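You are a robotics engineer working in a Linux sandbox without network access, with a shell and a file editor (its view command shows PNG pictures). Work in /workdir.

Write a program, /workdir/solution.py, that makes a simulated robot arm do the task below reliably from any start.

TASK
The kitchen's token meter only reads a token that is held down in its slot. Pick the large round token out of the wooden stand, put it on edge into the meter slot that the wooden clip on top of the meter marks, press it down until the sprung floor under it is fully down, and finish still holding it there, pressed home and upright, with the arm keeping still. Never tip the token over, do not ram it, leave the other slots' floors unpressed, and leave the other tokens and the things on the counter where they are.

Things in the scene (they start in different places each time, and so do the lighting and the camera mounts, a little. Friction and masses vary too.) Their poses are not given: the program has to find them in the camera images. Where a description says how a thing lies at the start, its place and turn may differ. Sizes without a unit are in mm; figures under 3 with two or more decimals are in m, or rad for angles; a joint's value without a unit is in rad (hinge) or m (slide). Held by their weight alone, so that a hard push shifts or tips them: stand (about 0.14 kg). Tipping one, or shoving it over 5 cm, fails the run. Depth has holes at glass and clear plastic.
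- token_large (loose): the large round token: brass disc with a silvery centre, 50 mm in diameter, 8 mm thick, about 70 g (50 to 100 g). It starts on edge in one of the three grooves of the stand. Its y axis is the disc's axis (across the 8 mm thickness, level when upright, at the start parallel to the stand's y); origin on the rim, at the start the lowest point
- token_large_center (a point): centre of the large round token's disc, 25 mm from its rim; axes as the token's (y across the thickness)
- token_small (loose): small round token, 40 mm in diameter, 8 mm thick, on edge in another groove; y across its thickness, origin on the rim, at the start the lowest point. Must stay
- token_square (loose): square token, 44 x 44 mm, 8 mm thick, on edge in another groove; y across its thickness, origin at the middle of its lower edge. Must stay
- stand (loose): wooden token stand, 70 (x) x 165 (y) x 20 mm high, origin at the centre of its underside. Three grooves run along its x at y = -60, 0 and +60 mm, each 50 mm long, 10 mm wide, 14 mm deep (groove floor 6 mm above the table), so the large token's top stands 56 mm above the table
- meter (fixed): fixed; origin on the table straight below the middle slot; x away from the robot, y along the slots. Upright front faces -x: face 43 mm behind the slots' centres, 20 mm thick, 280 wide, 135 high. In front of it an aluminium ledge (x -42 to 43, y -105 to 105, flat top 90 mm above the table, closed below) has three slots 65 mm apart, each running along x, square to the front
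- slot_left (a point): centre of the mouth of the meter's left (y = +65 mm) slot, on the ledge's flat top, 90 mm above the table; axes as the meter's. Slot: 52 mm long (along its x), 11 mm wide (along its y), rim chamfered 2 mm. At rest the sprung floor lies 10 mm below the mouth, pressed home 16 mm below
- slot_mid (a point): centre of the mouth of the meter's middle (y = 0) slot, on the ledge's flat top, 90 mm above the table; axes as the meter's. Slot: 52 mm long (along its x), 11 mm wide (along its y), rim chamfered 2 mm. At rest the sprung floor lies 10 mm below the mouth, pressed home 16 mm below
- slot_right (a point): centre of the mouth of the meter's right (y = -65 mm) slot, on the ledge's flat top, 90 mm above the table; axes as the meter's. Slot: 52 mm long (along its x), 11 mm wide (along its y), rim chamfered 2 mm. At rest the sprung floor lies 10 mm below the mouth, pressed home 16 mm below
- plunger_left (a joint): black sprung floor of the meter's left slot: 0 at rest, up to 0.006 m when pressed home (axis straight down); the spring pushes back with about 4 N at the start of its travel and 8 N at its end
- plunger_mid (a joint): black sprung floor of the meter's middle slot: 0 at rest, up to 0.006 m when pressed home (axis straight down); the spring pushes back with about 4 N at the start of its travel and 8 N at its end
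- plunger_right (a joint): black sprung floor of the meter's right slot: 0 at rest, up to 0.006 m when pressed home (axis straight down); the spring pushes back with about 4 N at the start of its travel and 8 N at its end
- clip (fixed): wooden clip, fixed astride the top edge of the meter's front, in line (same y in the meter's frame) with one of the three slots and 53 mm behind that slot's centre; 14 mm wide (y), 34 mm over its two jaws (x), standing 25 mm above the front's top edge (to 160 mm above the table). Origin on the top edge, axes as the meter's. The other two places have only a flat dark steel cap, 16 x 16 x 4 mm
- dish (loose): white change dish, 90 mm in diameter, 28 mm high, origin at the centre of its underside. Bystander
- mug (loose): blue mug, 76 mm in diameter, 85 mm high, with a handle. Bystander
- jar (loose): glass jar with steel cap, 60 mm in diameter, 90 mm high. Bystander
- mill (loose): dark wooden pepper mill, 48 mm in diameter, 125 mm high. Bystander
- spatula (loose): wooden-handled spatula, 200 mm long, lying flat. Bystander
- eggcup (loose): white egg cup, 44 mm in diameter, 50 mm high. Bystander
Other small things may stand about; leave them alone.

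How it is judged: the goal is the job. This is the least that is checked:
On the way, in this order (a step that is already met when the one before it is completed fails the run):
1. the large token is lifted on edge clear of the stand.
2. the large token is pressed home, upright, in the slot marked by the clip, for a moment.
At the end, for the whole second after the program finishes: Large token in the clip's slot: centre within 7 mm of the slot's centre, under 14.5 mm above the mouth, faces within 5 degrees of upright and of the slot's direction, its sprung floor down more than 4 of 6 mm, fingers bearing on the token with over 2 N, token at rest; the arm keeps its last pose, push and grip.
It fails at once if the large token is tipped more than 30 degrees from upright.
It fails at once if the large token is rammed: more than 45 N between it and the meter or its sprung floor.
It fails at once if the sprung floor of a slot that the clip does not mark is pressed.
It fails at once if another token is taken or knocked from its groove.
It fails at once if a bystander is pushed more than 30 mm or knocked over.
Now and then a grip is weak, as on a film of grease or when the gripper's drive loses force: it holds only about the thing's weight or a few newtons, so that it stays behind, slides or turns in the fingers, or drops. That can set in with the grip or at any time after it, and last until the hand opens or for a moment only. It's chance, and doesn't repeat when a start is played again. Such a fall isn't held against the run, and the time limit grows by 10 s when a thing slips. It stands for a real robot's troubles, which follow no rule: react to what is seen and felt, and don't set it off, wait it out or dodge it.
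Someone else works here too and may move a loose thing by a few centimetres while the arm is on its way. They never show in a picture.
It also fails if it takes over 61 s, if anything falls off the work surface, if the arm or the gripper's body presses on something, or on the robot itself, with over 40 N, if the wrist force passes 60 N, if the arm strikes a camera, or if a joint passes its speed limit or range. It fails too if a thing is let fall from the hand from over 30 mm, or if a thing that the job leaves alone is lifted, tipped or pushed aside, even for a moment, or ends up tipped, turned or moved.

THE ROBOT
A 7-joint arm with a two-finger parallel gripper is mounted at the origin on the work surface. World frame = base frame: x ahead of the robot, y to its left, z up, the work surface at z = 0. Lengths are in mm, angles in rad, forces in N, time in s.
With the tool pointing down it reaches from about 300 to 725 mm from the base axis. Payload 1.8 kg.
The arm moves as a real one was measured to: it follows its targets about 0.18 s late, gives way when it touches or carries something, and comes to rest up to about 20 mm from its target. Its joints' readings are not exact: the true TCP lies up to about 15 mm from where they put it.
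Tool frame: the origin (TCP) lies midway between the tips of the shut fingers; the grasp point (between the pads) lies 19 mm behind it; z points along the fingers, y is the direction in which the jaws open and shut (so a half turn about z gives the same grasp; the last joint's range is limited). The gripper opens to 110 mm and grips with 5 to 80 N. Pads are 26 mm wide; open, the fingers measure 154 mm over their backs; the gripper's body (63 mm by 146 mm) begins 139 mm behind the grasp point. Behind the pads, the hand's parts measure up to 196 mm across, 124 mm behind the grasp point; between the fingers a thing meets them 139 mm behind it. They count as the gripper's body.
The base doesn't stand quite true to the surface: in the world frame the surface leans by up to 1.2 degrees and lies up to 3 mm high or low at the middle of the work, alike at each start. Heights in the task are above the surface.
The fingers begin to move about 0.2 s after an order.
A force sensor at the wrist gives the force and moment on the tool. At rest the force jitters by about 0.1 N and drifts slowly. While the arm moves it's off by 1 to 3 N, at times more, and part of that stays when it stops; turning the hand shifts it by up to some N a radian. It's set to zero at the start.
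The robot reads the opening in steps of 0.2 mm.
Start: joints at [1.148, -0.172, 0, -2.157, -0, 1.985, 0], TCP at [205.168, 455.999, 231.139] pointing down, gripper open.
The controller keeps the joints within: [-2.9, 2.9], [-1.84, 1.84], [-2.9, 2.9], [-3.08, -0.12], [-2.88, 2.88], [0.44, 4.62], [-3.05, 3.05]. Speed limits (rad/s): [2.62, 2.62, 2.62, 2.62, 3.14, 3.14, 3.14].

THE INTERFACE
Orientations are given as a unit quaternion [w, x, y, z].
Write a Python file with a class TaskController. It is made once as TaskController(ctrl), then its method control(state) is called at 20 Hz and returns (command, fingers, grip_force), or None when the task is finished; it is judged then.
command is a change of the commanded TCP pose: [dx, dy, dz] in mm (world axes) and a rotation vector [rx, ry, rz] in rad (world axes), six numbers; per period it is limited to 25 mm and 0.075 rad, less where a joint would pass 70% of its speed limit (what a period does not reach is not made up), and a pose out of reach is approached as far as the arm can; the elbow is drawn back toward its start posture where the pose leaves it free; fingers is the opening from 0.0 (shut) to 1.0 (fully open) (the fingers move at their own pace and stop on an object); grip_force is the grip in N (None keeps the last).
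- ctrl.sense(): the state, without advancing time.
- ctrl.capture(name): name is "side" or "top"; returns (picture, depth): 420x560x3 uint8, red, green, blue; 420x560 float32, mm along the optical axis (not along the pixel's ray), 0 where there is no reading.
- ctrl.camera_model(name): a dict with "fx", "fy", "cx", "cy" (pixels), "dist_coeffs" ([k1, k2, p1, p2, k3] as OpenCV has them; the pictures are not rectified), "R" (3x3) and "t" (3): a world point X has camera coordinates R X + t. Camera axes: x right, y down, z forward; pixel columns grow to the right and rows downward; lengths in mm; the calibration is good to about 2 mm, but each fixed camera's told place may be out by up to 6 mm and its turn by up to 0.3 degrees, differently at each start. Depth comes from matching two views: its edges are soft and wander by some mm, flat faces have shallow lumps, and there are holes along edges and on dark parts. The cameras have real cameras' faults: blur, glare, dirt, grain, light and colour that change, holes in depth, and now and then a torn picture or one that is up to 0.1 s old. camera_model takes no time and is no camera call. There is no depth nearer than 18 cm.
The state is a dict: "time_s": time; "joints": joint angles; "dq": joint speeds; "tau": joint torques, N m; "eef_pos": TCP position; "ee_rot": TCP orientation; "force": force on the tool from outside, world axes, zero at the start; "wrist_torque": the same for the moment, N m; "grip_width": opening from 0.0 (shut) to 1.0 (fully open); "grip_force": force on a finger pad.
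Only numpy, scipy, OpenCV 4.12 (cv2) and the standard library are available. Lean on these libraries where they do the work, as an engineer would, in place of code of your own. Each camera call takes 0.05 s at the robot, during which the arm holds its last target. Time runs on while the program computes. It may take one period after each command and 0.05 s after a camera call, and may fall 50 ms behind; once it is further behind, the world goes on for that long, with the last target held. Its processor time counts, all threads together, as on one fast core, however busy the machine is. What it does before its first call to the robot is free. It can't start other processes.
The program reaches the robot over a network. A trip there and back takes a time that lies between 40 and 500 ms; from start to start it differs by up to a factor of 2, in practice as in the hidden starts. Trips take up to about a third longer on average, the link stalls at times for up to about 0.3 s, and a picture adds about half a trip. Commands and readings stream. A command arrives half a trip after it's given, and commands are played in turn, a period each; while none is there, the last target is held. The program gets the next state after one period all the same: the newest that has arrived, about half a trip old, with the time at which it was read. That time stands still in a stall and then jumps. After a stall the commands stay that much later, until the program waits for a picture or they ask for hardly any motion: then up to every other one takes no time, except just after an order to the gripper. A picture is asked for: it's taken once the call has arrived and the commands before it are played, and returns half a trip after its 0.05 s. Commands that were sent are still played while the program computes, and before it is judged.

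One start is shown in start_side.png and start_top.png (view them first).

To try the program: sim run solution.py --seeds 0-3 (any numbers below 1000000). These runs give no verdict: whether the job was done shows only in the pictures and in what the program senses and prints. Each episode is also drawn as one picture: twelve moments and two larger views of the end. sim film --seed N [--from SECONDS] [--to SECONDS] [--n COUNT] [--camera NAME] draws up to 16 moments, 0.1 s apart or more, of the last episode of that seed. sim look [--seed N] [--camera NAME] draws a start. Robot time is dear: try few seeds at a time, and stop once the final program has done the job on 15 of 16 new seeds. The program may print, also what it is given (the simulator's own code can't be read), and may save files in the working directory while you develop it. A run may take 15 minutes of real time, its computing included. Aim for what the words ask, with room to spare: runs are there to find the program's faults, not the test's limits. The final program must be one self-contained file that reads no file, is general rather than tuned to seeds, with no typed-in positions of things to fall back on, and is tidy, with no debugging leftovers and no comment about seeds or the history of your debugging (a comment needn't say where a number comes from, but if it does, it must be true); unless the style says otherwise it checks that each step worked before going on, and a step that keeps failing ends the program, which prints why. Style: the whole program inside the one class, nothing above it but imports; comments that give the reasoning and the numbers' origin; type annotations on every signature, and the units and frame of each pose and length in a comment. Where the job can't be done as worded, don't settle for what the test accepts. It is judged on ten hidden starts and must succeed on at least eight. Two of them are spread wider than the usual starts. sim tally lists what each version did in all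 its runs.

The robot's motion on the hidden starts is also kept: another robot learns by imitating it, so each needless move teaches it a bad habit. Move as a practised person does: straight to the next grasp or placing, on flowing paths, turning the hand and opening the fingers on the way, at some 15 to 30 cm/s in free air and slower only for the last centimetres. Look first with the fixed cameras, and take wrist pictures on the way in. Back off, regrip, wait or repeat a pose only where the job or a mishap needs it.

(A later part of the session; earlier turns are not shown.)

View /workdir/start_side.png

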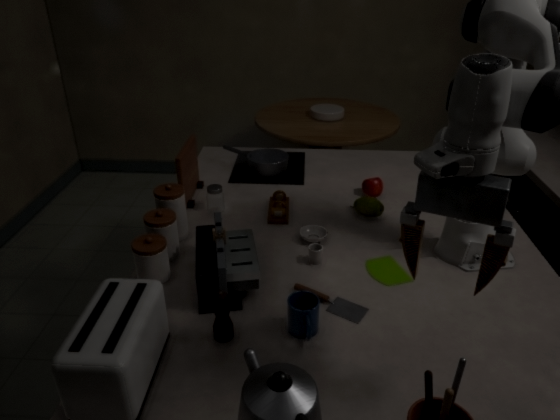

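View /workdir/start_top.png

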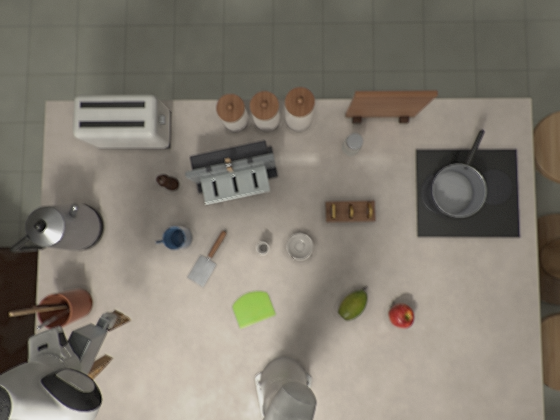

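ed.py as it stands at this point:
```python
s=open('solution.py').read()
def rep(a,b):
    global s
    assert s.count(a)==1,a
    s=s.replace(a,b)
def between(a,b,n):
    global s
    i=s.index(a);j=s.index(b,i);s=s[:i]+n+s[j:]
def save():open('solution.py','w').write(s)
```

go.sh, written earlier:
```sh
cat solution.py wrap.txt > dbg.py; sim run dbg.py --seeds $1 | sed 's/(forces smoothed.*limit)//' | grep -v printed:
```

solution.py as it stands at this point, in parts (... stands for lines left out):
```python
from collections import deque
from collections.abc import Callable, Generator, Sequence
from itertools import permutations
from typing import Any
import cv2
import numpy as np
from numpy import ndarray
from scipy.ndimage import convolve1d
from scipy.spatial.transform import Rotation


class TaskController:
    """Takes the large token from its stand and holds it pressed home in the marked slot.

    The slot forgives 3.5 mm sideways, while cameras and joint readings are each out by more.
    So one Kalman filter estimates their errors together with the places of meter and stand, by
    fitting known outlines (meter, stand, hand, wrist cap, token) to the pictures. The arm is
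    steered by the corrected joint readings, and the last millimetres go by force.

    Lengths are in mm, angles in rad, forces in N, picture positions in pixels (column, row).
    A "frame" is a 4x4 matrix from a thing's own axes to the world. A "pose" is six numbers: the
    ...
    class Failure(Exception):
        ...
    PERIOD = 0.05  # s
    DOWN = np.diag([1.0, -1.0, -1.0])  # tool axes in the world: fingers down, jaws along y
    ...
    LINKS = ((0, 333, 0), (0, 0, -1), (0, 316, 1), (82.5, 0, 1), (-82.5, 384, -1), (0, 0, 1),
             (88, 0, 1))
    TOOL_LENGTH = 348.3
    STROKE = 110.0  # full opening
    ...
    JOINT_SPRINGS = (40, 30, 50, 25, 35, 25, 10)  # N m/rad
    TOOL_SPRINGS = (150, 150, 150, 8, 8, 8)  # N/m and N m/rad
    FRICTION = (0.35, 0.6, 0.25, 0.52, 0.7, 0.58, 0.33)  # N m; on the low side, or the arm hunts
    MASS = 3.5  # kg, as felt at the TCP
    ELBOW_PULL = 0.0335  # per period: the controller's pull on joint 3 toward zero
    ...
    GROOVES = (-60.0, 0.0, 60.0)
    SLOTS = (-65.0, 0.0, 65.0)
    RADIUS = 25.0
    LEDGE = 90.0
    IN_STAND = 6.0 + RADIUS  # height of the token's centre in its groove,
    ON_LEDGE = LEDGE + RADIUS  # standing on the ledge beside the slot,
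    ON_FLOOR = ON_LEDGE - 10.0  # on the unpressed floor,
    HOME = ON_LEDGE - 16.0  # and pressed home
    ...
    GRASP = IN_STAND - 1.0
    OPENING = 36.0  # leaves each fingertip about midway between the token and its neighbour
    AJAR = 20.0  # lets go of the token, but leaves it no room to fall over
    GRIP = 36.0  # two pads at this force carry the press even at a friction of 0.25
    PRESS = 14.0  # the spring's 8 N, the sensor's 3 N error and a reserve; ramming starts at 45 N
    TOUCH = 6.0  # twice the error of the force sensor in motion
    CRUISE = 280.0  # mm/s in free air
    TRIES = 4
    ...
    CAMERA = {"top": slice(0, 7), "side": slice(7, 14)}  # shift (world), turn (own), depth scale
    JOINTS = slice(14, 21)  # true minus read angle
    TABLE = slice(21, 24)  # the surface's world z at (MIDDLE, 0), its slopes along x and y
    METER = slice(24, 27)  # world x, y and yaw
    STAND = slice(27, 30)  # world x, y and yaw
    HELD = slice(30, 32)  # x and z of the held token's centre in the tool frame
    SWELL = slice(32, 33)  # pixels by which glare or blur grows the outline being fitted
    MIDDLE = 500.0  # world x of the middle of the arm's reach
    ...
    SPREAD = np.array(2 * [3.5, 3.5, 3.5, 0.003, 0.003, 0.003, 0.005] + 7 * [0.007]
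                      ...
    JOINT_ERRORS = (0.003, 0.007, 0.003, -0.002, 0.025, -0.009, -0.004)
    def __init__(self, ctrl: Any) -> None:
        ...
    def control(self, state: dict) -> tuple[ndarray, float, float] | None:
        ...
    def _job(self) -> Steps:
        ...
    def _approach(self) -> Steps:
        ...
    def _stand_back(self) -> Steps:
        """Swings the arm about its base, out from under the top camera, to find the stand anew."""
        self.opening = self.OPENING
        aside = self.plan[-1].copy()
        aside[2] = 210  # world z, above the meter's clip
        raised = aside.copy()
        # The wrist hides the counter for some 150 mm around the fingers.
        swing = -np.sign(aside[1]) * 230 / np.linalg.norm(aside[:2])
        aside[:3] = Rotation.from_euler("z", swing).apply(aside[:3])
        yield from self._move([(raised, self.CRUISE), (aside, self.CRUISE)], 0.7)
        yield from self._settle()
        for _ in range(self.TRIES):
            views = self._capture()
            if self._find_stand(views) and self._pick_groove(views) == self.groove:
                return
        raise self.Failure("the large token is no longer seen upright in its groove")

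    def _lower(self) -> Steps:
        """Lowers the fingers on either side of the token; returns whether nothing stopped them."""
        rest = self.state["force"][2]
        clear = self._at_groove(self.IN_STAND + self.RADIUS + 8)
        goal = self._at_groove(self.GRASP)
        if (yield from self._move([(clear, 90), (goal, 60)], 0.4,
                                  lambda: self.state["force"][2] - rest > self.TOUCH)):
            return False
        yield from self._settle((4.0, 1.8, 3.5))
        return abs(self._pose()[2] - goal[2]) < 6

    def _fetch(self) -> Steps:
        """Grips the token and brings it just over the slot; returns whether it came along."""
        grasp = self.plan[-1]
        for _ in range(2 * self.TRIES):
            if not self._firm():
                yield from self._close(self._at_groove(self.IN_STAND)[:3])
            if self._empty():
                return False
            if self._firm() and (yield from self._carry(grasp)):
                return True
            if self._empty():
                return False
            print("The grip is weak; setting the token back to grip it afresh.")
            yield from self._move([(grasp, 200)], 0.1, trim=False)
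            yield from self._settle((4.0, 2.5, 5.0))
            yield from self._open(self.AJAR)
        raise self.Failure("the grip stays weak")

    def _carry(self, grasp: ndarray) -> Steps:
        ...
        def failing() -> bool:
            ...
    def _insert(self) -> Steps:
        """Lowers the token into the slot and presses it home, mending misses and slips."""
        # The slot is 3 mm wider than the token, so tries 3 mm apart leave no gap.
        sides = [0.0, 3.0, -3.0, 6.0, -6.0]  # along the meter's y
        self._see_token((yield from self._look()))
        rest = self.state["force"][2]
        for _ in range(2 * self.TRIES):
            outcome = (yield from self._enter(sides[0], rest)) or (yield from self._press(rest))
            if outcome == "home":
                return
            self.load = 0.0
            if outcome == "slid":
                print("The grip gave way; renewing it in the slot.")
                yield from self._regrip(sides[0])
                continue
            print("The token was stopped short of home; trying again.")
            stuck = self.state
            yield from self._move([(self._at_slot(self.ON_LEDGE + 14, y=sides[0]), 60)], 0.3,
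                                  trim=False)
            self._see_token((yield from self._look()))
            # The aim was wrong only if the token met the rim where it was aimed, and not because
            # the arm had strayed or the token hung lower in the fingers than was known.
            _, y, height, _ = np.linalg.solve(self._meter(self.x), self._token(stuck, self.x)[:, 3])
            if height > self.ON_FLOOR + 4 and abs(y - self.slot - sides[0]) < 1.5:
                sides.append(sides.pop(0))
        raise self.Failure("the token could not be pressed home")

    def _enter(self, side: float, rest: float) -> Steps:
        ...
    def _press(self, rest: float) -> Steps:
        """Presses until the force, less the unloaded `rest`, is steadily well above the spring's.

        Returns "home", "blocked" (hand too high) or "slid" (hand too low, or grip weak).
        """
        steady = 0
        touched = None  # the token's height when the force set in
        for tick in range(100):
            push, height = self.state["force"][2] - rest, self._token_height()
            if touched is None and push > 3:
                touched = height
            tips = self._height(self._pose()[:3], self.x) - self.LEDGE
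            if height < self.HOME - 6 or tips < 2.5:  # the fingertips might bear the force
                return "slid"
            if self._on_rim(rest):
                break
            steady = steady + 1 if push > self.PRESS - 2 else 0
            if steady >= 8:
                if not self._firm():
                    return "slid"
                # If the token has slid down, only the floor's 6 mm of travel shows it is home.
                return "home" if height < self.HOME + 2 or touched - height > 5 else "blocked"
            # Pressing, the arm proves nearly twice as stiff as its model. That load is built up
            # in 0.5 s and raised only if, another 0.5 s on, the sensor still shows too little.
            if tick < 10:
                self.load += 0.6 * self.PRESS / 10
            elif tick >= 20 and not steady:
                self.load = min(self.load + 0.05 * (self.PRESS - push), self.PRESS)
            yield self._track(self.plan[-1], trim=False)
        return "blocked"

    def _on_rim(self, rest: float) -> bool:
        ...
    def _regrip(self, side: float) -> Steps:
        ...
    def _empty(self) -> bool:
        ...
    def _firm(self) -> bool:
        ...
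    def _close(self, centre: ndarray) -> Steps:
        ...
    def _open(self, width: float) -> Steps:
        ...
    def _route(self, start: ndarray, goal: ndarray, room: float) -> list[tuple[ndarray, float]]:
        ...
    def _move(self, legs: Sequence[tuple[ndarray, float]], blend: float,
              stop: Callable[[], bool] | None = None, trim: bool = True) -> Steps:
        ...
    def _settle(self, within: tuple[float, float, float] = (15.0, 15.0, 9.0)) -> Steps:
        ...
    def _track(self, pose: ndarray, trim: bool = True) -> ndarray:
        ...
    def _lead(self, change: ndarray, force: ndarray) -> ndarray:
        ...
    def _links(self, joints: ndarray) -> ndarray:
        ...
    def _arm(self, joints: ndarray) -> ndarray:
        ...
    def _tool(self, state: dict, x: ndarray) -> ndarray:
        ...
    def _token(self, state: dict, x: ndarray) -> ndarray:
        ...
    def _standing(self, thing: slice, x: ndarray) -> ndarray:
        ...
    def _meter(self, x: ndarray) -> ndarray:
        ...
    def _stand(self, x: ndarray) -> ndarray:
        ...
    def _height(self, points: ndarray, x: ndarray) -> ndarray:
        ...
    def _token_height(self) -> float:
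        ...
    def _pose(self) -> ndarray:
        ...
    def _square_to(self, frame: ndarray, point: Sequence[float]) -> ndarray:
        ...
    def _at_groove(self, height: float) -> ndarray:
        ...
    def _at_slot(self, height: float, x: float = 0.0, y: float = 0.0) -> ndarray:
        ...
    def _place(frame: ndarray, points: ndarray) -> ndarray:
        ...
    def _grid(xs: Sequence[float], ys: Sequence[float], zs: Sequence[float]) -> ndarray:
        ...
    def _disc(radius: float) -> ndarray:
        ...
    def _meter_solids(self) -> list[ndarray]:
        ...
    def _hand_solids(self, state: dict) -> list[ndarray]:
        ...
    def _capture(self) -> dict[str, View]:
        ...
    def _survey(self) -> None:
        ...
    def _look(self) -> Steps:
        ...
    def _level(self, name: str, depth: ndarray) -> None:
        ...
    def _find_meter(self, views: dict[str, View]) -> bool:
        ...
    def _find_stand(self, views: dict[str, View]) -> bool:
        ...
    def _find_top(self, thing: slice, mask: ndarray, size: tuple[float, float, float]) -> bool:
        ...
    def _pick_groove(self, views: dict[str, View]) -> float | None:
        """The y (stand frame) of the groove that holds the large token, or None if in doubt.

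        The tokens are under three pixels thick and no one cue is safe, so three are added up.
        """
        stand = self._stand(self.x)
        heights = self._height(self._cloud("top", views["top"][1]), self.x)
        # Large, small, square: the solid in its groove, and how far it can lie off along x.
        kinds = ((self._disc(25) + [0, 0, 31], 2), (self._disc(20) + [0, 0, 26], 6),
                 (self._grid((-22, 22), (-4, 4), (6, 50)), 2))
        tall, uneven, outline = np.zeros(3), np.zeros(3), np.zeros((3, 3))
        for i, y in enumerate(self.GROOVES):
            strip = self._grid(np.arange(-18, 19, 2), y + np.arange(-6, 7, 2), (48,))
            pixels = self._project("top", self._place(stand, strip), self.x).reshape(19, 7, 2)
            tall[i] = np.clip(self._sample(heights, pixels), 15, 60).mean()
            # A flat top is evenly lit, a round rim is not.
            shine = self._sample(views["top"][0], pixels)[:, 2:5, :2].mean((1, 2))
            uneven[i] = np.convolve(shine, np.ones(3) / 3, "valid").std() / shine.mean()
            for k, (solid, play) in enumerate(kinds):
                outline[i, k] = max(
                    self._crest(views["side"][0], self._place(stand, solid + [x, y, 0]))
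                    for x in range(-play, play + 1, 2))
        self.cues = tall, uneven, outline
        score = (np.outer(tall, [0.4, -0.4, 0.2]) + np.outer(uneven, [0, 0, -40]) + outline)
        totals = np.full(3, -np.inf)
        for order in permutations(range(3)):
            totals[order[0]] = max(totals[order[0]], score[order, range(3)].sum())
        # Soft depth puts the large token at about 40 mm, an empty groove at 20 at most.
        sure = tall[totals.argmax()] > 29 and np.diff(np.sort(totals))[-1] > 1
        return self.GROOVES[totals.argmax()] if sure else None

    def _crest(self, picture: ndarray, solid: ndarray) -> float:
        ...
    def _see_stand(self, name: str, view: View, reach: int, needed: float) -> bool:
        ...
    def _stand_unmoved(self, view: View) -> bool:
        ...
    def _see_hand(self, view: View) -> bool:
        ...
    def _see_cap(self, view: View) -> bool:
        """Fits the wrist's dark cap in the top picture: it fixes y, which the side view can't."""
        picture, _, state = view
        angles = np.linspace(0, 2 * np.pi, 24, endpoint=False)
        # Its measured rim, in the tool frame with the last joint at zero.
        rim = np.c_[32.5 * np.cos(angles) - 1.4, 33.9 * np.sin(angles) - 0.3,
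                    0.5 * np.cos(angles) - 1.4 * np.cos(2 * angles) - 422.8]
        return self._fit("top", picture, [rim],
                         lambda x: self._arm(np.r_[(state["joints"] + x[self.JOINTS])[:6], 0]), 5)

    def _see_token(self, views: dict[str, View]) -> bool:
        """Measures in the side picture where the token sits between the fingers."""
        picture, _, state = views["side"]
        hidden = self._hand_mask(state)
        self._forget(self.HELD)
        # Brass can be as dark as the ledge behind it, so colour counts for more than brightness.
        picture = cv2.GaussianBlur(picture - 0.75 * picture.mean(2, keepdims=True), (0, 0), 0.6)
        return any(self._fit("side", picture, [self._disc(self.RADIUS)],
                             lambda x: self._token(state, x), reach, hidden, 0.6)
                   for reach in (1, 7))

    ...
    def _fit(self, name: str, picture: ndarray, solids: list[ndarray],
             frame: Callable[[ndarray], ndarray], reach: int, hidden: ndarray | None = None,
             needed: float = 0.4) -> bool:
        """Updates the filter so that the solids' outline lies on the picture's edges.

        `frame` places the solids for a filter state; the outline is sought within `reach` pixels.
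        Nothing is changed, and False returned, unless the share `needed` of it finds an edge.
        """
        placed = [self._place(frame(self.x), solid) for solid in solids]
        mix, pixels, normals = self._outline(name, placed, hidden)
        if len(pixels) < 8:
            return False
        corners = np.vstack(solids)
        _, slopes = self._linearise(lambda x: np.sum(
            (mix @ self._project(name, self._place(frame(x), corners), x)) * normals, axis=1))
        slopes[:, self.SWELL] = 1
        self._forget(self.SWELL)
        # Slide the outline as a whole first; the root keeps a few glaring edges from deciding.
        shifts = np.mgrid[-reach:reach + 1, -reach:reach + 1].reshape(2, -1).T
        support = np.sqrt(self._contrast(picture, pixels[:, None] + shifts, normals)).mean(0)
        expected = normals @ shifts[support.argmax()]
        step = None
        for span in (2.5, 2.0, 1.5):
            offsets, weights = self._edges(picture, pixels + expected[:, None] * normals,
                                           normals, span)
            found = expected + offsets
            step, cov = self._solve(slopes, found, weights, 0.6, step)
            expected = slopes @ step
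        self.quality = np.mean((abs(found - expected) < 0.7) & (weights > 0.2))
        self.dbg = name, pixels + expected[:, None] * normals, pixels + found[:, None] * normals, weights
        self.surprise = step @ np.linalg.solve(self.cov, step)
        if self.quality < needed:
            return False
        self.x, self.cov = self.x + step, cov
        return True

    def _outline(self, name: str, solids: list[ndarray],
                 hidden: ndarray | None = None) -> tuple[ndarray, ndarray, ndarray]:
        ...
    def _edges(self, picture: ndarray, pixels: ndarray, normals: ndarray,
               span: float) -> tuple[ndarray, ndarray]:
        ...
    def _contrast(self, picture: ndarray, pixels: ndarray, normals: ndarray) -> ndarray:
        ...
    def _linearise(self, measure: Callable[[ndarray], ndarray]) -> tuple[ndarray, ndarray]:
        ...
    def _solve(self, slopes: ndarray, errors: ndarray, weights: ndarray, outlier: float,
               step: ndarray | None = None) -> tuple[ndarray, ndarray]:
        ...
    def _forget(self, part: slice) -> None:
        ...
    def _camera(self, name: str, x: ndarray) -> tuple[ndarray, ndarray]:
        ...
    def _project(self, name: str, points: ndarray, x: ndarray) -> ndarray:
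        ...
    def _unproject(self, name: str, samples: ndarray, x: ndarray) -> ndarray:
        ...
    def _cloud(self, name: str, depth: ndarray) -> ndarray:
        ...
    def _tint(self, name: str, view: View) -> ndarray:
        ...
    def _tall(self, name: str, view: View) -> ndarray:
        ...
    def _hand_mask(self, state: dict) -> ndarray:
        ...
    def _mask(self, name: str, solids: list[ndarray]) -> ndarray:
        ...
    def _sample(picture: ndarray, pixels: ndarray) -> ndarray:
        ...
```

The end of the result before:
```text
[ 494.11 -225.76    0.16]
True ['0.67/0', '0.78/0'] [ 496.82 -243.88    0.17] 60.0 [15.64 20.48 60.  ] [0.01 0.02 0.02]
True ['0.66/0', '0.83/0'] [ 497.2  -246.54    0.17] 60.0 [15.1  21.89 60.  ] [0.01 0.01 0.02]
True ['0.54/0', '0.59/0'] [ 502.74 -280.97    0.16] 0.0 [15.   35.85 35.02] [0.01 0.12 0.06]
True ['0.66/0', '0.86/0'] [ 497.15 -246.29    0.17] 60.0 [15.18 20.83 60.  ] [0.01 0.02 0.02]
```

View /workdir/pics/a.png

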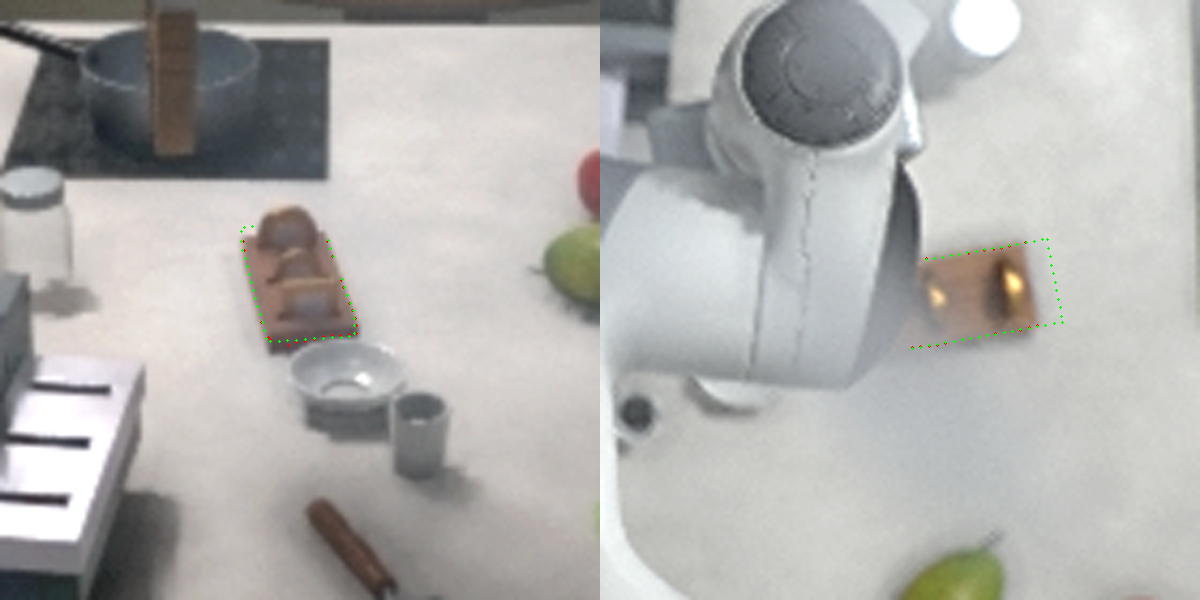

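```bash
cd /workdir; python3 - <<'E'
from ed import *
between('        """Swings the arm about',"        yield from self._move([(raised",'''        """Takes the arm out from between the top camera and the stand, and finds it anew."""
        self.opening = self.OPENING
        raised = self.plan[-1].copy()
        raised[2] = 210  # world z, 50 mm above the meter's clip
        # The wrist is half way up to the camera and reaches some 110 mm to the side. It has to
        # clear the line of sight to the stand's end, even if that has come 50 mm nearer.
        stand_x, stand_y, _ = self.x[self.STAND]
        camera_y = self._camera("top", self.x)[1][1]
        aside = raised.copy()
        aside[0] = np.clip(stand_x, 400, 600)  # well within reach
        aside[1] = (stand_y + camera_y) / 2 + np.sign(camera_y - stand_y) * ((83 + 50) / 2 + 110)
''')
rep("tips < 2.5","tips < 2")
rep("        self.cues = tall, uneven, outline\n","        # The weights give each cue a margin of a few points when it is clear.\n")
rep("score = (np.outer(tall, [0.4, -0.4, 0.2]) + np.outer(uneven, [0, 0, -40]) + outline)","score = np.outer(tall, [0.4, -0.4, 0.2]) + np.outer(uneven, [0, 0, -40]) + outline")
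between("        self.quality =","            return False\n        self.x, self.cov = self.x + step","        if np.mean((abs(found - expected) < 0.7) & (weights > 0.2)) < needed:\n")
rep("The slot forgives 3.5 mm sideways","The slot forgives about 2 mm sideways")
save()
w=open('wrap.txt').read();a=w.index("        s.dbg=None");b=w.index("    def _lower")
open('wrap.txt','w').write(w[:a]+"        r=super()._fit(*a);s.q.append('+' if r else '!');return r\n"+w[b:])
E
sed -i "s/122674:'lift'/122674:'moved'/; s/121531:'press'/121531:'moved'/" inj.txt
cat solution.py wrap.txt inj.txt > dbg.py; sim run dbg.py --seeds 39-40 | sed 's/(forces smoothed.*limit)//' | grep -v -e printed: -e drawn; bash go.sh 100-107 | grep -v -e drawn -e ' carry'
```

```text
seed 39: ran (26.76 s, 0.62 s of it while the program computed)
  peaks : {'wrist_N': 17.86, 'joint_speed': 0.2}
    INJECT moved
    The stand is not seen where it was; clearing the top camera's view.
    13.5 grasp [-2.3  3.8 78.6] [ 0.3 -0.3 -0.5] F [-0.1 -0.5  0.1] w36.1 g0 [0. 0.] + + + + + + + + + + + +
    17.2 carry [-0.  0. 31.] [-0.   0.   0.1] F [-0.3  0.2 -0.9] w6.0 g36 [-0.1 -1.8]
    21.1 press [  3.9  -1.7 128.7] [-0.1  0.6 -0.1] F [ 0.1  0.  -0.4] w6.0 g36 [ 0.5 -0.9] + + +
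    24.2 mouth [ -2.4  -1.2 107. ] [-0.1  0.1 -0.1] F [-0.   0.1 -0.4] w6.0 g36 [ 0.5 -0.9]
    The token is held pressed home.
    25.2 end id 123658 weak 0 [-0.4 -0.2 98.5] [-0.  -0.  -0.1] F [-1.9 -0.4 16.7] w6.0 g36 [ 0.5 -0.9]
seed 40: ran (26.52 s, 0.73 s of it while the program computed)
  peaks : {'wrist_N': 17.06, 'joint_speed': 0.21}
    INJECT moved
    The stand is not seen where it was; clearing the top camera's view.
    13.5 grasp [-1.1  4.6 77.1] [ 0.4 -0.  -0.3] F [-0.2 -0.4 -0.2] w36.1 g0 [0. 0.] + + + + + + + + + + + +
    16.3 carry [-0.   0.5 31. ] [-0.   0.   0.2] F [-0.3 -0.2  0.2] w6.0 g36 [-0.3 -2.5]
    The grip is weak; setting the token back to grip it afresh.
    17.8 carry [-0.   0.8 31. ] [ 0.1 -0.   0.2] F [-0.  -0.4  0.2] w5.7 g36 [-0.5 -2.6]
    21.2 press [ -4.1  -3.3 126.2] [-0.2  1.   0.2] F [-0.   0.1 -1.2] w5.7 g36 [-1.2 -2.2] + + +
    23.9 mouth [ -0.6  -0.5 105.9] [-0.1  0.2 -0.2] F [-0.  -0.  -0.8] w5.7 g36 [-1.2 -2.2]
    The token is held pressed home.
    25.0 end id 121531 weak 12 [ 0.  -0.2 96.9] [-0.1 -0.  -0.3] F [-1.1 -0.3 16.3] w5.7 g36 [-1.2 -2.2]
2 run
seed 100: ran (17.36 s, 0.45 s of it while the program computed)
  peaks : {'wrist_N': 16.53, 'joint_speed': 0.3}
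    5.9 grasp [ 4.6 -3.3 80.7] [-0.4 -0.6 -0.3] F [-0.1  0.2  0.1] w36.1 g0 [0. 0.] + + + + + + + +
    11.9 press [ -1.   -3.7 122.4] [-0.2  1.6  1. ] F [-0.6  0.  -0.4] w6.0 g36 [-1.2 -1.3] + + +
    14.8 mouth [ -1.9  -1.2 107.3] [-0.1  0.1 -0.1] F [-0.1  0.7 -0. ] w6.0 g36 [-1.2 -1.3]
    The token is held pressed home.
    15.9 end id 122957 weak 0 [-0.6 -0.5 96.6] [-0.1  0.1 -0.1] F [-1.8 -0.1 16. ] w6.0 g36 [-1.2 -1.3]
seed 101: ran (16.69 s, 0.47 s of it while the program computed)
  peaks : {'wrist_N': 15.21, 'joint_speed': 0.21}
    6.4 grasp [ 8.2  3.9 81.9] [-0.1 -0.7 -0. ] F [ 0.5 -0.2 -0.1] w36.1 g0 [0. 0.] + + + + + + + +
    12.1 press [ -8.   -1.9 125.4] [-0.3  1.3  0.2] F [ 0.2  0.3 -0.8] w6.0 g36 [-1.4 -1. ] + + +
    14.2 mouth [  1.4  -1.2 106.1] [ 0.   0.1 -0.1] F [ 0.1 -0.3 -1.2] w6.0 g36 [-1.4 -1. ]
    The token is held pressed home.
    15.2 end id 120865 weak 0 [ 1.8 -0.7 96.7] [-0.1 -0.1 -0.1] F [-0.7 -0.2 14.8] w6.0 g36 [-1.4 -1. ]
seed 102: ran (18.32 s, 0.49 s of it while the program computed)
  peaks : {'wrist_N': 18.86, 'joint_speed': 0.19}
    6.0 grasp [ 2.1  7.1 80.8] [-1.1  0.3 -0.1] F [ 0.4 -0.2  0.1] w36.1 g0 [0. 0.] + + + + + + + +
    13.8 press [  2.4  -1.2 132.6] [-0.4  0.1  0. ] F [-0.1 -0.2 -0.7] w6.0 g36 [-0.8 -1.1] + + +
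    15.9 mouth [  0.4  -0.7 106. ] [-0.1  0.  -0.2] F [-0.7 -0.1  3.5] w6.0 g36 [-0.8 -1.1]
    The token is held pressed home.
    16.9 end id 123421 weak 0 [  0.4  -0.9 100.1] [-0.1 -0.1 -0.1] F [-1.6 -0.5 17.1] w6.0 g36 [-0.8 -1.1]
seed 103: ran (17.11 s, 0.48 s of it while the program computed)
  peaks : {'wrist_N': 17.9, 'joint_speed': 0.22}
    6.1 grasp [ 2.   0.7 79.5] [-1.   0.3 -0.5] F [-0.2 -0.4 -0. ] w36.1 g0 [0. 0.] + + + + + + + +
    12.4 press [  2.6  -4.8 129.6] [-0.  -0.1  0.1] F [ 0.1 -0.1 -0.4] w6.0 g36 [-0.2  0.1] + + +
    14.7 mouth [  0.6  -0.4 103.2] [ 0.   0.1 -0. ] F [-0.3 -0.7  2.4] w6.0 g36 [-0.2  0.1]
    The token is held pressed home.
    15.7 end id 122245 weak 0 [ 1.6 -0.1 96.4] [ 0.  -0.2 -0.1] F [-1.  -0.5 16.1] w6.0 g36 [-0.2  0.1]
seed 104: ran (18.17 s, 0.38 s of it while the program computed)
  peaks : {'wrist_N': 18.14, 'joint_speed': 0.23}
    6.0 grasp [ 1.   0.7 81.2] [-0.6 -0.4 -0.3] F [ 0.2  0.2 -0.1] w36.1 g0 [0. 0.] + + + + + + + +
    13.5 press [  3.9  -3.3 127. ] [-0.3  0.6  0. ] F [-0.3 -0.4 -1.2] w6.0 g36 [-0.2 -1.5] + + +
    15.6 mouth [ -1.2  -1.5 105.3] [-0.1  0.1 -0.1] F [-0.6 -0.   2.2] w6.0 g36 [-0.2 -1.5]
    The token is held pressed home.
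    16.6 end id 121920 weak 0 [-0.1 -0.5 98.6] [-0.   0.  -0.1] F [-1.5 -0.5 15.8] w6.0 g36 [-0.2 -1.5]
seed 105: ran (22.0 s, 0.51 s of it while the program computed)
  peaks : {'wrist_N': 14.94, 'joint_speed': 0.18}
    5.2 grasp [-0.4  5.7 81. ] [-1.1  0.6 -0.2] F [ 0.5 -0.2 -0.2] w36.1 g0 [0. 0.] + + + + + + + +
    10.6 press [  3.    3.  127.2] [ 0.2 -0.2  0.5] F [ 0.5 -0.2 -0.6] w6.0 g36 [-0.4  1.1] + + +
    12.3 blocked [ -1.9   1.2 112.9] [-0.1  0.5  0.2] F [-1.6 -0.2  6.6] w6.0 g36 [-0.4  1.1]
    The token was stopped short of home; trying again.
    13.5 press [  1.7  -4.3 129.4] [-0.3 -0.1 -0.4] F [ 0.3  0.1 -0.6] w6.0 g36 [-0.5  1.1] + + +
    16.2 blocked [  0.8   2.8 112.9] [-0.  -0.1 -0. ] F [-2.4 -0.6  7.7] w6.0 g36 [-0.5  1.1]
    The token was stopped short of home; trying again.
    17.3 press [  2.3   2.7 129.8] [-0.  -0.3 -0. ] F [ 0.4 -0.  -1. ] w6.0 g36 [-0.4  1.5] + + +
    19.6 mouth [ -0.5  -0.4 103.9] [0.1 0.  0.2] F [ 0.3 -0.2 -1.1] w6.0 g36 [-0.4  1.5]
    The token is held pressed home.
    20.6 end id 119504 weak 0 [ 0.  -0.4 96. ] [0.1 0.  0.2] F [-1.1 -0.5 14.9] w6.0 g36 [-0.4  1.5]
seed 106: ran (16.86 s, 0.49 s of it while the program computed)
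  peaks : {'wrist_N': 16.95, 'joint_speed': 0.22}
    5.8 grasp [ 2.7 -3.3 79.4] [-0.9  0.2 -0.4] F [ 0.3 -0.1  0.1] w36.1 g0 [0. 0.] + + + + + + + +
    12.0 press [  5.2  -1.7 128.7] [ 0.2 -0.3  0.1] F [ 0.3  0.1 -0.3] w6.0 g36 [ 0.  -0.8] + + +
    14.4 mouth [ -1.8  -0.9 105.5] [-0.1  0.2 -0.2] F [ 0.2 -0.  -0.1] w6.0 g36 [ 0.  -0.8]
    The token is held pressed home.
    15.4 end id 122614 weak 0 [-0.8 -0.6 97.3] [-0.1  0.1 -0.2] F [-1.1 -0.2 16.1] w6.0 g36 [ 0.  -0.8]
seed 107: ran (18.22 s, 0.53 s of it while the program computed)
  peaks : {'wrist_N': 17.62, 'joint_speed': 0.22}
    6.5 grasp [ 5.3  0.8 79.6] [-0.8 -0.7 -0.2] F [-0.1 -0.2 -0.1] w36.1 g0 [0. 0.] + + + + + + + +
    13.4 press [ -3.2  -4.6 127.3] [-0.   0.6 -0.1] F [-0.  -0.  -0.7] w6.0 g36 [-3.  -0.2] + + +
    15.8 mouth [  0.8   0.4 104.5] [ 0.1  0.1 -0. ] F [-0.7  0.3  2.6] w6.0 g36 [-3.  -0.2]
    The token is held pressed home.
    16.8 end id 123384 weak 0 [ 1.1  0.4 98.3] [ 0.  -0.1 -0.2] F [-1.7  0.4 16. ] w6.0 g36 [-3.  -0.2]
8 run
```

```bash
cd /workdir; python3 - <<'E'
from ed import *
rep("33.9 * np.sin(angles) - 0.3","33.9 * np.sin(angles) + 0.2")
rep("# Its measured rim, in the tool frame with the last joint at zero.","# Its rim in the tool frame with the last joint at zero: measured in pictures, and its y\n        # refined by touching a slot's walls.")
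between("        # The slot is 3 mm wider","        self._see_token(","        side = 0.0  # the aim, off the slot's middle along the meter's y\n        misses: list[float] = []  # likewise, where the token has met the rim\n")
between("            # The aim was wrong only","        raise self.Failure(\"the token could not be pressed",'''            # It was not the rim if the token proves to hang lower in the fingers than was known.
            _, y, height, _ = np.linalg.solve(self._meter(self.x), self._token(stuck, self.x)[:, 3])
            if height > self.ON_FLOOR + 4:
                misses.append(y - self.slot)
                # The slot is 3 mm wider than the token, so tries 3 mm apart leave no gap.
                side = min((aim for miss in misses for aim in (miss - 3, miss + 3)
                            if all(abs(aim - other) > 2.5 for other in misses)), key=abs)
''')
import ed;ed.s=ed.s.replace("sides[0]","side")
rep('''return "home" if height < self.HOME + 2 or touched - height > 5''','''return "home" if height < self.HOME + 2 or touched - height > 5''')
save()
E
awk 'length>100{print FILENAME": "FNR}' solution.py; wc -l solution.py; sed -n 28,420p solution.py; grep -n -A14 "def _see_token" solution.py
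```

```text
901 solution.py
        """A step that cannot be made to work; the message says why."""

    Steps = Generator[ndarray, None, Any]  # yields one pose change per period
    View = tuple[ndarray, ndarray, dict]  # picture, depth, robot state when it was taken

    PERIOD = 0.05  # s
    DOWN = np.diag([1.0, -1.0, -1.0])  # tool axes in the world: fingers down, jaws along y
    # Modified DH rows (a, d, twist in quarter turns) and the TCP's distance along the last axis.
    # They reproduce the reported TCP from the reported joints.
    LINKS = ((0, 333, 0), (0, 0, -1), (0, 316, 1), (82.5, 0, 1), (-82.5, 384, -1), (0, 0, 1),
             (88, 0, 1))
    TOOL_LENGTH = 348.3
    STROKE = 110.0  # full opening
    # A rough model of the arm, matched to its logged moves; feedback makes up the rest.
    JOINT_SPRINGS = (40, 30, 50, 25, 35, 25, 10)  # N m/rad
    TOOL_SPRINGS = (150, 150, 150, 8, 8, 8)  # N/m and N m/rad
    FRICTION = (0.35, 0.6, 0.25, 0.52, 0.7, 0.58, 0.33)  # N m; on the low side, or the arm hunts
    MASS = 3.5  # kg, as felt at the TCP
    ELBOW_PULL = 0.0335  # per period: the controller's pull on joint 3 toward zero

    # From the task: y in the stand's or the meter's frame, and heights.
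    GROOVES = (-60.0, 0.0, 60.0)
    SLOTS = (-65.0, 0.0, 65.0)
    RADIUS = 25.0
    LEDGE = 90.0
    IN_STAND = 6.0 + RADIUS  # height of the token's centre in its groove,
    ON_LEDGE = LEDGE + RADIUS  # standing on the ledge beside the slot,
    ON_FLOOR = ON_LEDGE - 10.0  # on the unpressed floor,
    HOME = ON_LEDGE - 16.0  # and pressed home

    # Height of the fingertips: the pads cover the token's upper half, and the tips are still
    # 8 mm above the ledge when it is pressed home.
    GRASP = IN_STAND - 1.0
    OPENING = 36.0  # leaves each fingertip about midway between the token and its neighbour
    AJAR = 20.0  # lets go of the token, but leaves it no room to fall over
    GRIP = 36.0  # two pads at this force carry the press even at a friction of 0.25
    PRESS = 14.0  # the spring's 8 N, the sensor's 3 N error and a reserve; ramming starts at 45 N
    TOUCH = 6.0  # twice the error of the force sensor in motion
    CRUISE = 280.0  # mm/s in free air
    TRIES = 4

    # Layout of the filter's state.
    CAMERA = {"top": slice(0, 7), "side": slice(7, 14)}  # shift (world), turn (own), depth scale
    JOINTS = slice(14, 21)  # true minus read angle
    TABLE = slice(21, 24)  # the surface's world z at (MIDDLE, 0), its slopes along x and y
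    METER = slice(24, 27)  # world x, y and yaw
    STAND = slice(27, 30)  # world x, y and yaw
    HELD = slice(30, 32)  # x and z of the held token's centre in the tool frame
    SWELL = slice(32, 33)  # pixels by which glare or blur grows the outline being fitted
    MIDDLE = 500.0  # world x of the middle of the arm's reach
    # Standard deviations before anything is seen.
    SPREAD = np.array(2 * [3.5, 3.5, 3.5, 0.003, 0.003, 0.003, 0.005] + 7 * [0.007]
                      + [3, 0.02, 0.02] + 2 * [20, 20, 0.2] + [4, 4] + [0.4])
    # This arm's reading errors as fitted to pictures of eleven poses; refined in every run.
    JOINT_ERRORS = (0.003, 0.007, 0.003, -0.002, 0.025, -0.009, -0.004)

    def __init__(self, ctrl: Any) -> None:
        cv2.setNumThreads(1)  # all threads' time is charged, so more of them gain nothing
        self.ctrl = ctrl
        self.models = {name: ctrl.camera_model(name) for name in self.CAMERA}
        self.x = np.zeros(len(self.SPREAD))
        self.x[self.JOINTS] = self.JOINT_ERRORS
        self.cov = np.diag(self.SPREAD ** 2)
        self.state: dict = {}
        self.groove: float | None = None  # y of the large token in the stand's frame
        self.slot = 0.0  # y of the marked slot in the meter's frame
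        self.stand_view: tuple = ()  # the side view at the time the stand was found
        self.obstacles = np.empty((0, 3))  # world points on everything that stands on the counter
        self.plan: deque[ndarray] = deque(maxlen=13)  # wanted poses of the last periods
        self.trims: deque[ndarray] = deque([np.zeros(6)], maxlen=9)  # corrections not yet felt
        self.lead = np.zeros(6)  # the target's lead over the plan, world axes
        self.sliding = np.zeros(7)  # -1..1: the way each joint was last driven
        self.load = 0.0  # the downward force asked of the arm's model
        self.opening = self.STROKE
        self.steps = self._job()

    def control(self, state: dict) -> tuple[ndarray, float, float] | None:
        self.state = state
        try:
            command = next(self.steps, None)
        except self.Failure as failure:
            print(f"Stopped: {failure}.")
            return None
        return None if command is None else (command, self.opening / self.STROKE, self.GRIP)

    # ------------------------------------------------------------------ the job

    def _job(self) -> Steps:
        self._survey()
        self.plan.extend([self._pose()] * self.plan.maxlen)
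        for attempt in range(self.TRIES):
            if attempt:
                print("The token is not in the fingers; looking for it.")
                yield from self._stand_back()
            yield from self._approach()
            if (yield from self._lower()) and (yield from self._fetch()):
                yield from self._insert()
                print("The token is held pressed home.")
                return
        raise self.Failure("the token could not be taken from the stand")

    def _approach(self) -> Steps:
        """Brings the open fingers over the token, following the stand if it has been moved."""
        self.opening = self.OPENING
        for _ in range(self.TRIES):
            above = self._at_groove(self.IN_STAND + self.RADIUS + 25)
            yield from self._move(self._route(self.plan[-1], above, 45) + [(above, 200)], 0.9)
            views = yield from self._look()
            if self._stand_unmoved(views["side"]):
                return
            print("The stand is not seen where it was; clearing the top camera's view.")
            yield from self._stand_back()
        raise self.Failure("the stand is never found in the same place twice")

    def _stand_back(self) -> Steps:
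        """Takes the arm out from between the top camera and the stand, and finds it anew."""
        self.opening = self.OPENING
        raised = self.plan[-1].copy()
        raised[2] = 210  # world z, 50 mm above the meter's clip
        # The wrist is half way up to the camera and reaches some 110 mm to the side. It has to
        # clear the line of sight to the stand's end, even if that has come 50 mm nearer.
        stand_x, stand_y, _ = self.x[self.STAND]
        camera_y = self._camera("top", self.x)[1][1]
        aside = raised.copy()
        aside[0] = np.clip(stand_x, 400, 600)  # well within reach
        aside[1] = (stand_y + camera_y) / 2 + np.sign(camera_y - stand_y) * ((83 + 50) / 2 + 110)
        yield from self._move([(raised, self.CRUISE), (aside, self.CRUISE)], 0.7)
        yield from self._settle()
        for _ in range(self.TRIES):
            views = self._capture()
            if self._find_stand(views) and self._pick_groove(views) == self.groove:
                return
        raise self.Failure("the large token is no longer seen upright in its groove")

    def _lower(self) -> Steps:
        """Lowers the fingers on either side of the token; returns whether nothing stopped them."""
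        rest = self.state["force"][2]
        clear = self._at_groove(self.IN_STAND + self.RADIUS + 8)
        goal = self._at_groove(self.GRASP)
        if (yield from self._move([(clear, 90), (goal, 60)], 0.4,
                                  lambda: self.state["force"][2] - rest > self.TOUCH)):
            return False
        yield from self._settle((4.0, 1.8, 3.5))
        return abs(self._pose()[2] - goal[2]) < 6

    def _fetch(self) -> Steps:
        """Grips the token and brings it just over the slot; returns whether it came along."""
        grasp = self.plan[-1]
        for _ in range(2 * self.TRIES):
            if not self._firm():
                yield from self._close(self._at_groove(self.IN_STAND)[:3])
            if self._empty():
                return False
            if self._firm() and (yield from self._carry(grasp)):
                return True
            if self._empty():
                return False
            print("The grip is weak; setting the token back to grip it afresh.")
            yield from self._move([(grasp, 200)], 0.1, trim=False)
            yield from self._settle((4.0, 2.5, 5.0))
            yield from self._open(self.AJAR)
        raise self.Failure("the grip stays weak")

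    def _carry(self, grasp: ndarray) -> Steps:
        """Goes from the pose `grasp` to just over the slot; returns False if it broke off.

        A weak grip lets the token slide out within a second. While the hand is still over the
        groove, that is the nearest safe place for it; after that the slot is.
        """
        def failing() -> bool:
            over_groove = np.linalg.norm((self.plan[-1] - grasp)[:2]) < 3
            return self._empty() or (over_groove and not self._firm())

        lifted = grasp + [0, 0, 60, 0, 0, 0]  # straight up until well out of the groove
        # Coming in from the robot's side keeps the token away from the meter's front and clip.
        before = self._at_slot(self.ON_LEDGE + 28, x=-15)
        legs = ([(lifted, 140)] + self._route(lifted, before, self.RADIUS + 25)
                + [(before, self.CRUISE), (self._at_slot(self.ON_LEDGE + 14), 80)])
        return not (yield from self._move(legs, 0.8, failing))

    def _insert(self) -> Steps:
        """Lowers the token into the slot and presses it home, mending misses and slips."""
        side = 0.0  # the aim, off the slot's middle along the meter's y
        misses: list[float] = []  # likewise, where the token has met the rim
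        self._see_token((yield from self._look()))
        rest = self.state["force"][2]
        for _ in range(2 * self.TRIES):
            outcome = (yield from self._enter(side, rest)) or (yield from self._press(rest))
            if outcome == "home":
                return
            self.load = 0.0
            if outcome == "slid":
                print("The grip gave way; renewing it in the slot.")
                yield from self._regrip(side)
                continue
            print("The token was stopped short of home; trying again.")
            stuck = self.state
            yield from self._move([(self._at_slot(self.ON_LEDGE + 14, y=side), 60)], 0.3,
                                  trim=False)
            self._see_token((yield from self._look()))
            # It was not the rim if the token proves to hang lower in the fingers than was known.
            _, y, height, _ = np.linalg.solve(self._meter(self.x), self._token(stuck, self.x)[:, 3])
            if height > self.ON_FLOOR + 4:
                misses.append(y - self.slot)
                # The slot is 3 mm wider than the token, so tries 3 mm apart leave no gap.
                side = min((aim for miss in misses for aim in (miss - 3, miss + 3)
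                            if all(abs(aim - other) > 2.5 for other in misses)), key=abs)
        raise self.Failure("the token could not be pressed home")

    def _enter(self, side: float, rest: float) -> Steps:
        """Lowers the token, `side` off the slot's middle; `rest` is the unloaded force (world z).

        Returns None if nothing interfered, else "blocked" or "slid".
        """
        if self._token_height() > self.ON_LEDGE and self._firm():
            yield from self._move([(self._at_slot(self.ON_LEDGE + 9, y=side), 30)], 0.1)
            yield from self._settle((4.0, 1.5, 15.0))
        if (yield from self._move([(self._at_slot(self.HOME, y=side), 30)], 0.2,
                                  lambda: self._empty() or self._on_rim(rest))):
            return "slid" if self._empty() else "blocked"
        return None

    def _press(self, rest: float) -> Steps:
        """Presses until the force, less the unloaded `rest`, is steadily well above the spring's.

        Returns "home", "blocked" (hand too high) or "slid" (hand too low, or grip weak).
        """
        steady = 0
        touched = None  # the token's height when the force set in
        for tick in range(100):
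            push, height = self.state["force"][2] - rest, self._token_height()
            if touched is None and push > 3:
                touched = height
            tips = self._height(self._pose()[:3], self.x) - self.LEDGE
            if height < self.HOME - 6 or tips < 2:  # the fingertips might bear the force
                return "slid"
            if self._on_rim(rest):
                break
            steady = steady + 1 if push > self.PRESS - 2 else 0
            if steady >= 8:
                if not self._firm():
                    return "slid"
                # If the token has slid down, only the floor's 6 mm of travel shows it is home.
                return "home" if height < self.HOME + 2 or touched - height > 5 else "blocked"
            # Pressing, the arm proves nearly twice as stiff as its model. That load is built up
            # in 0.5 s and raised only if, another 0.5 s on, the sensor still shows too little.
            if tick < 10:
                self.load += 0.6 * self.PRESS / 10
            elif tick >= 20 and not steady:
                self.load = min(self.load + 0.05 * (self.PRESS - push), self.PRESS)
            yield self._track(self.plan[-1], trim=False)
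        return "blocked"

    def _on_rim(self, rest: float) -> bool:
        """Whether there is force beyond the unloaded `rest` while the floor is still far."""
        return (self.state["force"][2] - rest > self.TOUCH
                and self._token_height() > self.ON_FLOOR + 4)

    def _regrip(self, side: float) -> Steps:
        """Grips the token afresh where it stands in the slot, `side` off its middle."""
        if self._empty():
            yield from self._open(self.OPENING)
        self.x[self.HELD] = 0
        seat = self._at_slot(self.ON_FLOOR, y=side)
        yield from self._move([(seat, 30)], 0.2, trim=False)
        for _ in range(8):  # the load comes off first, or the spring would flick the token up
            yield self._track(seat, trim=False)
        yield from self._open(max(self.opening, self.AJAR))
        yield from self._settle((3.0, 1.5, 2.0))
        yield from self._close(seat[:3])
        if self._empty():
            raise self.Failure("the token was lost at the slot")

    # ------------------------------------------------------------------ hand and arm

    def _empty(self) -> bool:
        return self.state["grip_width"] * self.STROKE < 1.5  # the pads sink in by a few mm

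    def _firm(self) -> bool:
        width = self.state["grip_width"] * self.STROKE
        return not self._empty() and width < 11 and self.state["grip_force"] > 0.6 * self.GRIP

    def _close(self, centre: ndarray) -> Steps:
        """Shuts the fingers on the token, whose centre is at this world point."""
        self.opening = 0.0
        firm = 0
        for _ in range(25):
            yield self._track(self.plan[-1], trim=False)
            firm = firm + 1 if self._firm() else 0
            if firm == 2:
                break
        tool = self._tool(self.state, self.x)
        self.x[self.HELD] = (centre - tool[:3, 3]) @ tool[:3, [0, 2]]

    def _open(self, width: float) -> Steps:
        self.opening = width
        for _ in range(35):
            yield self._track(self.plan[-1], trim=False)
            if self.state["grip_width"] * self.STROKE > width - 1:
                return
        raise self.Failure("the fingers do not open")

    def _route(self, start: ndarray, goal: ndarray, room: float) -> list[tuple[ndarray, float]]:
        """Legs between two poses that keep the TCP `room` above whatever stands in the way."""
        line = (goal - start)[:2]
        length = np.linalg.norm(line) + 1e-6
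        offsets = self.obstacles[:, :2] - start[:2]
        share = np.clip(offsets @ line / length ** 2, 0, 1)
        needed = self.obstacles[:, 2] + room
        # 45 mm to either side: the token's radius, and the 20 mm that the arm may stray.
        in_way = ((np.linalg.norm(offsets - np.outer(share, line), axis=1) < 45)
                  & (needed > start[2] + share * (goal[2] - start[2])))
        if not in_way.any():
            return []
        legs = []
        for end in (share[in_way].min() - 70 / length, share[in_way].max() + 70 / length):
            via = start + np.clip(end, 0, 1) * (goal - start)
            via[2] = max(via[2], needed[in_way].max())
            legs.append((via, self.CRUISE))
        return legs

    def _move(self, legs: Sequence[tuple[ndarray, float]], blend: float,
              stop: Callable[[], bool] | None = None, trim: bool = True) -> Steps:
        """Runs through legs (end pose, mm/s); returns whether `stop` cut the motion short.

        Averaging the path over `blend` seconds rounds its corners and eases both its ends.
        """
        poses = np.array([self.plan[-1]] + [pose for pose, _ in legs])
        change = np.diff(poses, axis=0)
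        spans = np.maximum(np.linalg.norm(change[:, :3], axis=1) / [speed for _, speed in legs],
                           np.linalg.norm(change[:, 3:], axis=1) / 1.0)  # turn at up to 1 rad/s
        times = np.r_[0, np.cumsum(spans + 1e-6)]
        ticks = np.arange(-blend / 2, times[-1] + blend / 2, self.PERIOD) + self.PERIOD
        path = np.column_stack([np.interp(ticks, times, column) for column in poses.T])
        window = np.hanning(2 * round(blend / self.PERIOD / 2) + 1)
        for pose in convolve1d(path, window / window.sum(), axis=0, mode="nearest"):
            if stop is not None and stop():
                return True
            yield self._track(pose, trim)
        return False

    def _settle(self, within: tuple[float, float, float] = (15.0, 15.0, 9.0)) -> Steps:
        """Waits, 2.5 s at most, until the TCP is slow and `within` its goal along the tool axes."""
        for _ in range(50):
            joints = self.state["joints"] + self.x[self.JOINTS]
            tool = self._arm(joints)
            ahead = self._arm(joints + self.state["dq"] * self.PERIOD)
            speed = abs((ahead - tool)[:3, 3] @ tool[:3, :3]) / self.PERIOD
            miss = abs((self.plan[-1][:3] - tool[:3, 3]) @ tool[:3, :3])
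            # The arm swings at some 5 rad/s, so a speed carries it on for about 0.2 s.
            if speed.max() < 14 and (miss + 0.2 * speed < within).all():
                return
            yield self._track(self.plan[-1])

    def _track(self, pose: ndarray, trim: bool = True) -> ndarray:
        """The command that moves the target on to `pose` and trims away the arm's own error.

        Link and arm make the readings trail the plan by a varying 0.25 to 0.65 s, so the error
        is taken to the nearest point of that stretch of the plan, less the trims still under way.
        Trimming is for free air: in contact it would only build up force.
        """
        past = np.array(self.plan)[:-4]
        past = np.linspace(past[:-1], past[1:], 6).reshape(-1, 6)
        errors = past - self._pose()
        error = errors[np.linalg.norm(errors[:, :3], axis=1).argmin()]
        # A higher gain would feed the arm's sideways swing. Errors at speed pass by themselves,
        # so it fades out above some 80 mm/s (50 mm over the stored plan).
        travel = np.linalg.norm((pose - self.plan[0])[:3])
        gain = 0.13 * trim / (1 + (travel / 50) ** 4)
        self.trims.append(gain * (error - np.sum(self.trims, axis=0)))
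        last, wanted = self.plan[-1], pose + self.trims[-1]
        turn = Rotation.from_rotvec(wanted[3:]) * Rotation.from_rotvec(-last[3:])
        change = np.r_[(wanted - last)[:3], turn.as_rotvec()]
        acceleration = (pose - 2 * last + self.plan[-2])[:3] / 1000 / self.PERIOD ** 2  # m/s^2
        self.plan.append(pose.copy())
        lead = self.lead
        self.lead = self._lead(change, self.MASS * acceleration - [0, 0, self.load])
        return change + self.lead - lead

    def _lead(self, change: ndarray, force: ndarray) -> ndarray:
        """How far the target must lead the plan to make `change` and exert `force` (world axes).

        A joint only turns once its spring overcomes its friction, which takes several mm at the
        TCP, and the robot aims its reported TCP at the target, not the true one.
        """
        links = self._links(self.state["joints"] + self.x[self.JOINTS])
        axes, tcp = links[:, :3, 2], links[-1, :3, 3]
        jacobian = np.c_[np.cross(axes, tcp - links[:, :3, 3]) / 1000, axes].T  # m and rad
        inverse = np.linalg.pinv(jacobian)
        to_mm = np.repeat([1000, 1], 3)
        elbow = (inverse @ jacobian - np.eye(7))[2] * self.state["joints"][2] * self.ELBOW_PULL
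        turns = inverse @ (change / to_mm) + elbow
        self.sliding = np.clip(self.sliding + turns / 0.0015, -1, 1)  # reverses within 3 mrad
726:    def _see_token(self, views: dict[str, View]) -> bool:
727-        """Measures in the side picture where the token sits between the fingers."""
728-        picture, _, state = views["side"]
729-        hidden = self._hand_mask(state)
730-        self._forget(self.HELD)
731-        # Brass can be as dark as the ledge behind it, so colour counts for more than brightness.
732-        picture = cv2.GaussianBlur(picture - 0.75 * picture.mean(2, keepdims=True), (0, 0), 0.6)
733-        return any(self._fit("side", picture, [self._disc(self.RADIUS)],
734-                             lambda x: self._token(state, x), reach, hidden, 0.6)
735-                   for reach in (1, 7))
736-
737-    # ------------------------------------------------------------------ fitting outlines
738-
739-    def _fit(self, name: str, picture: ndarray, solids: list[ndarray],
740-             frame: Callable[[ndarray], ndarray], reach: int, hidden: ndarray | None = None,
```

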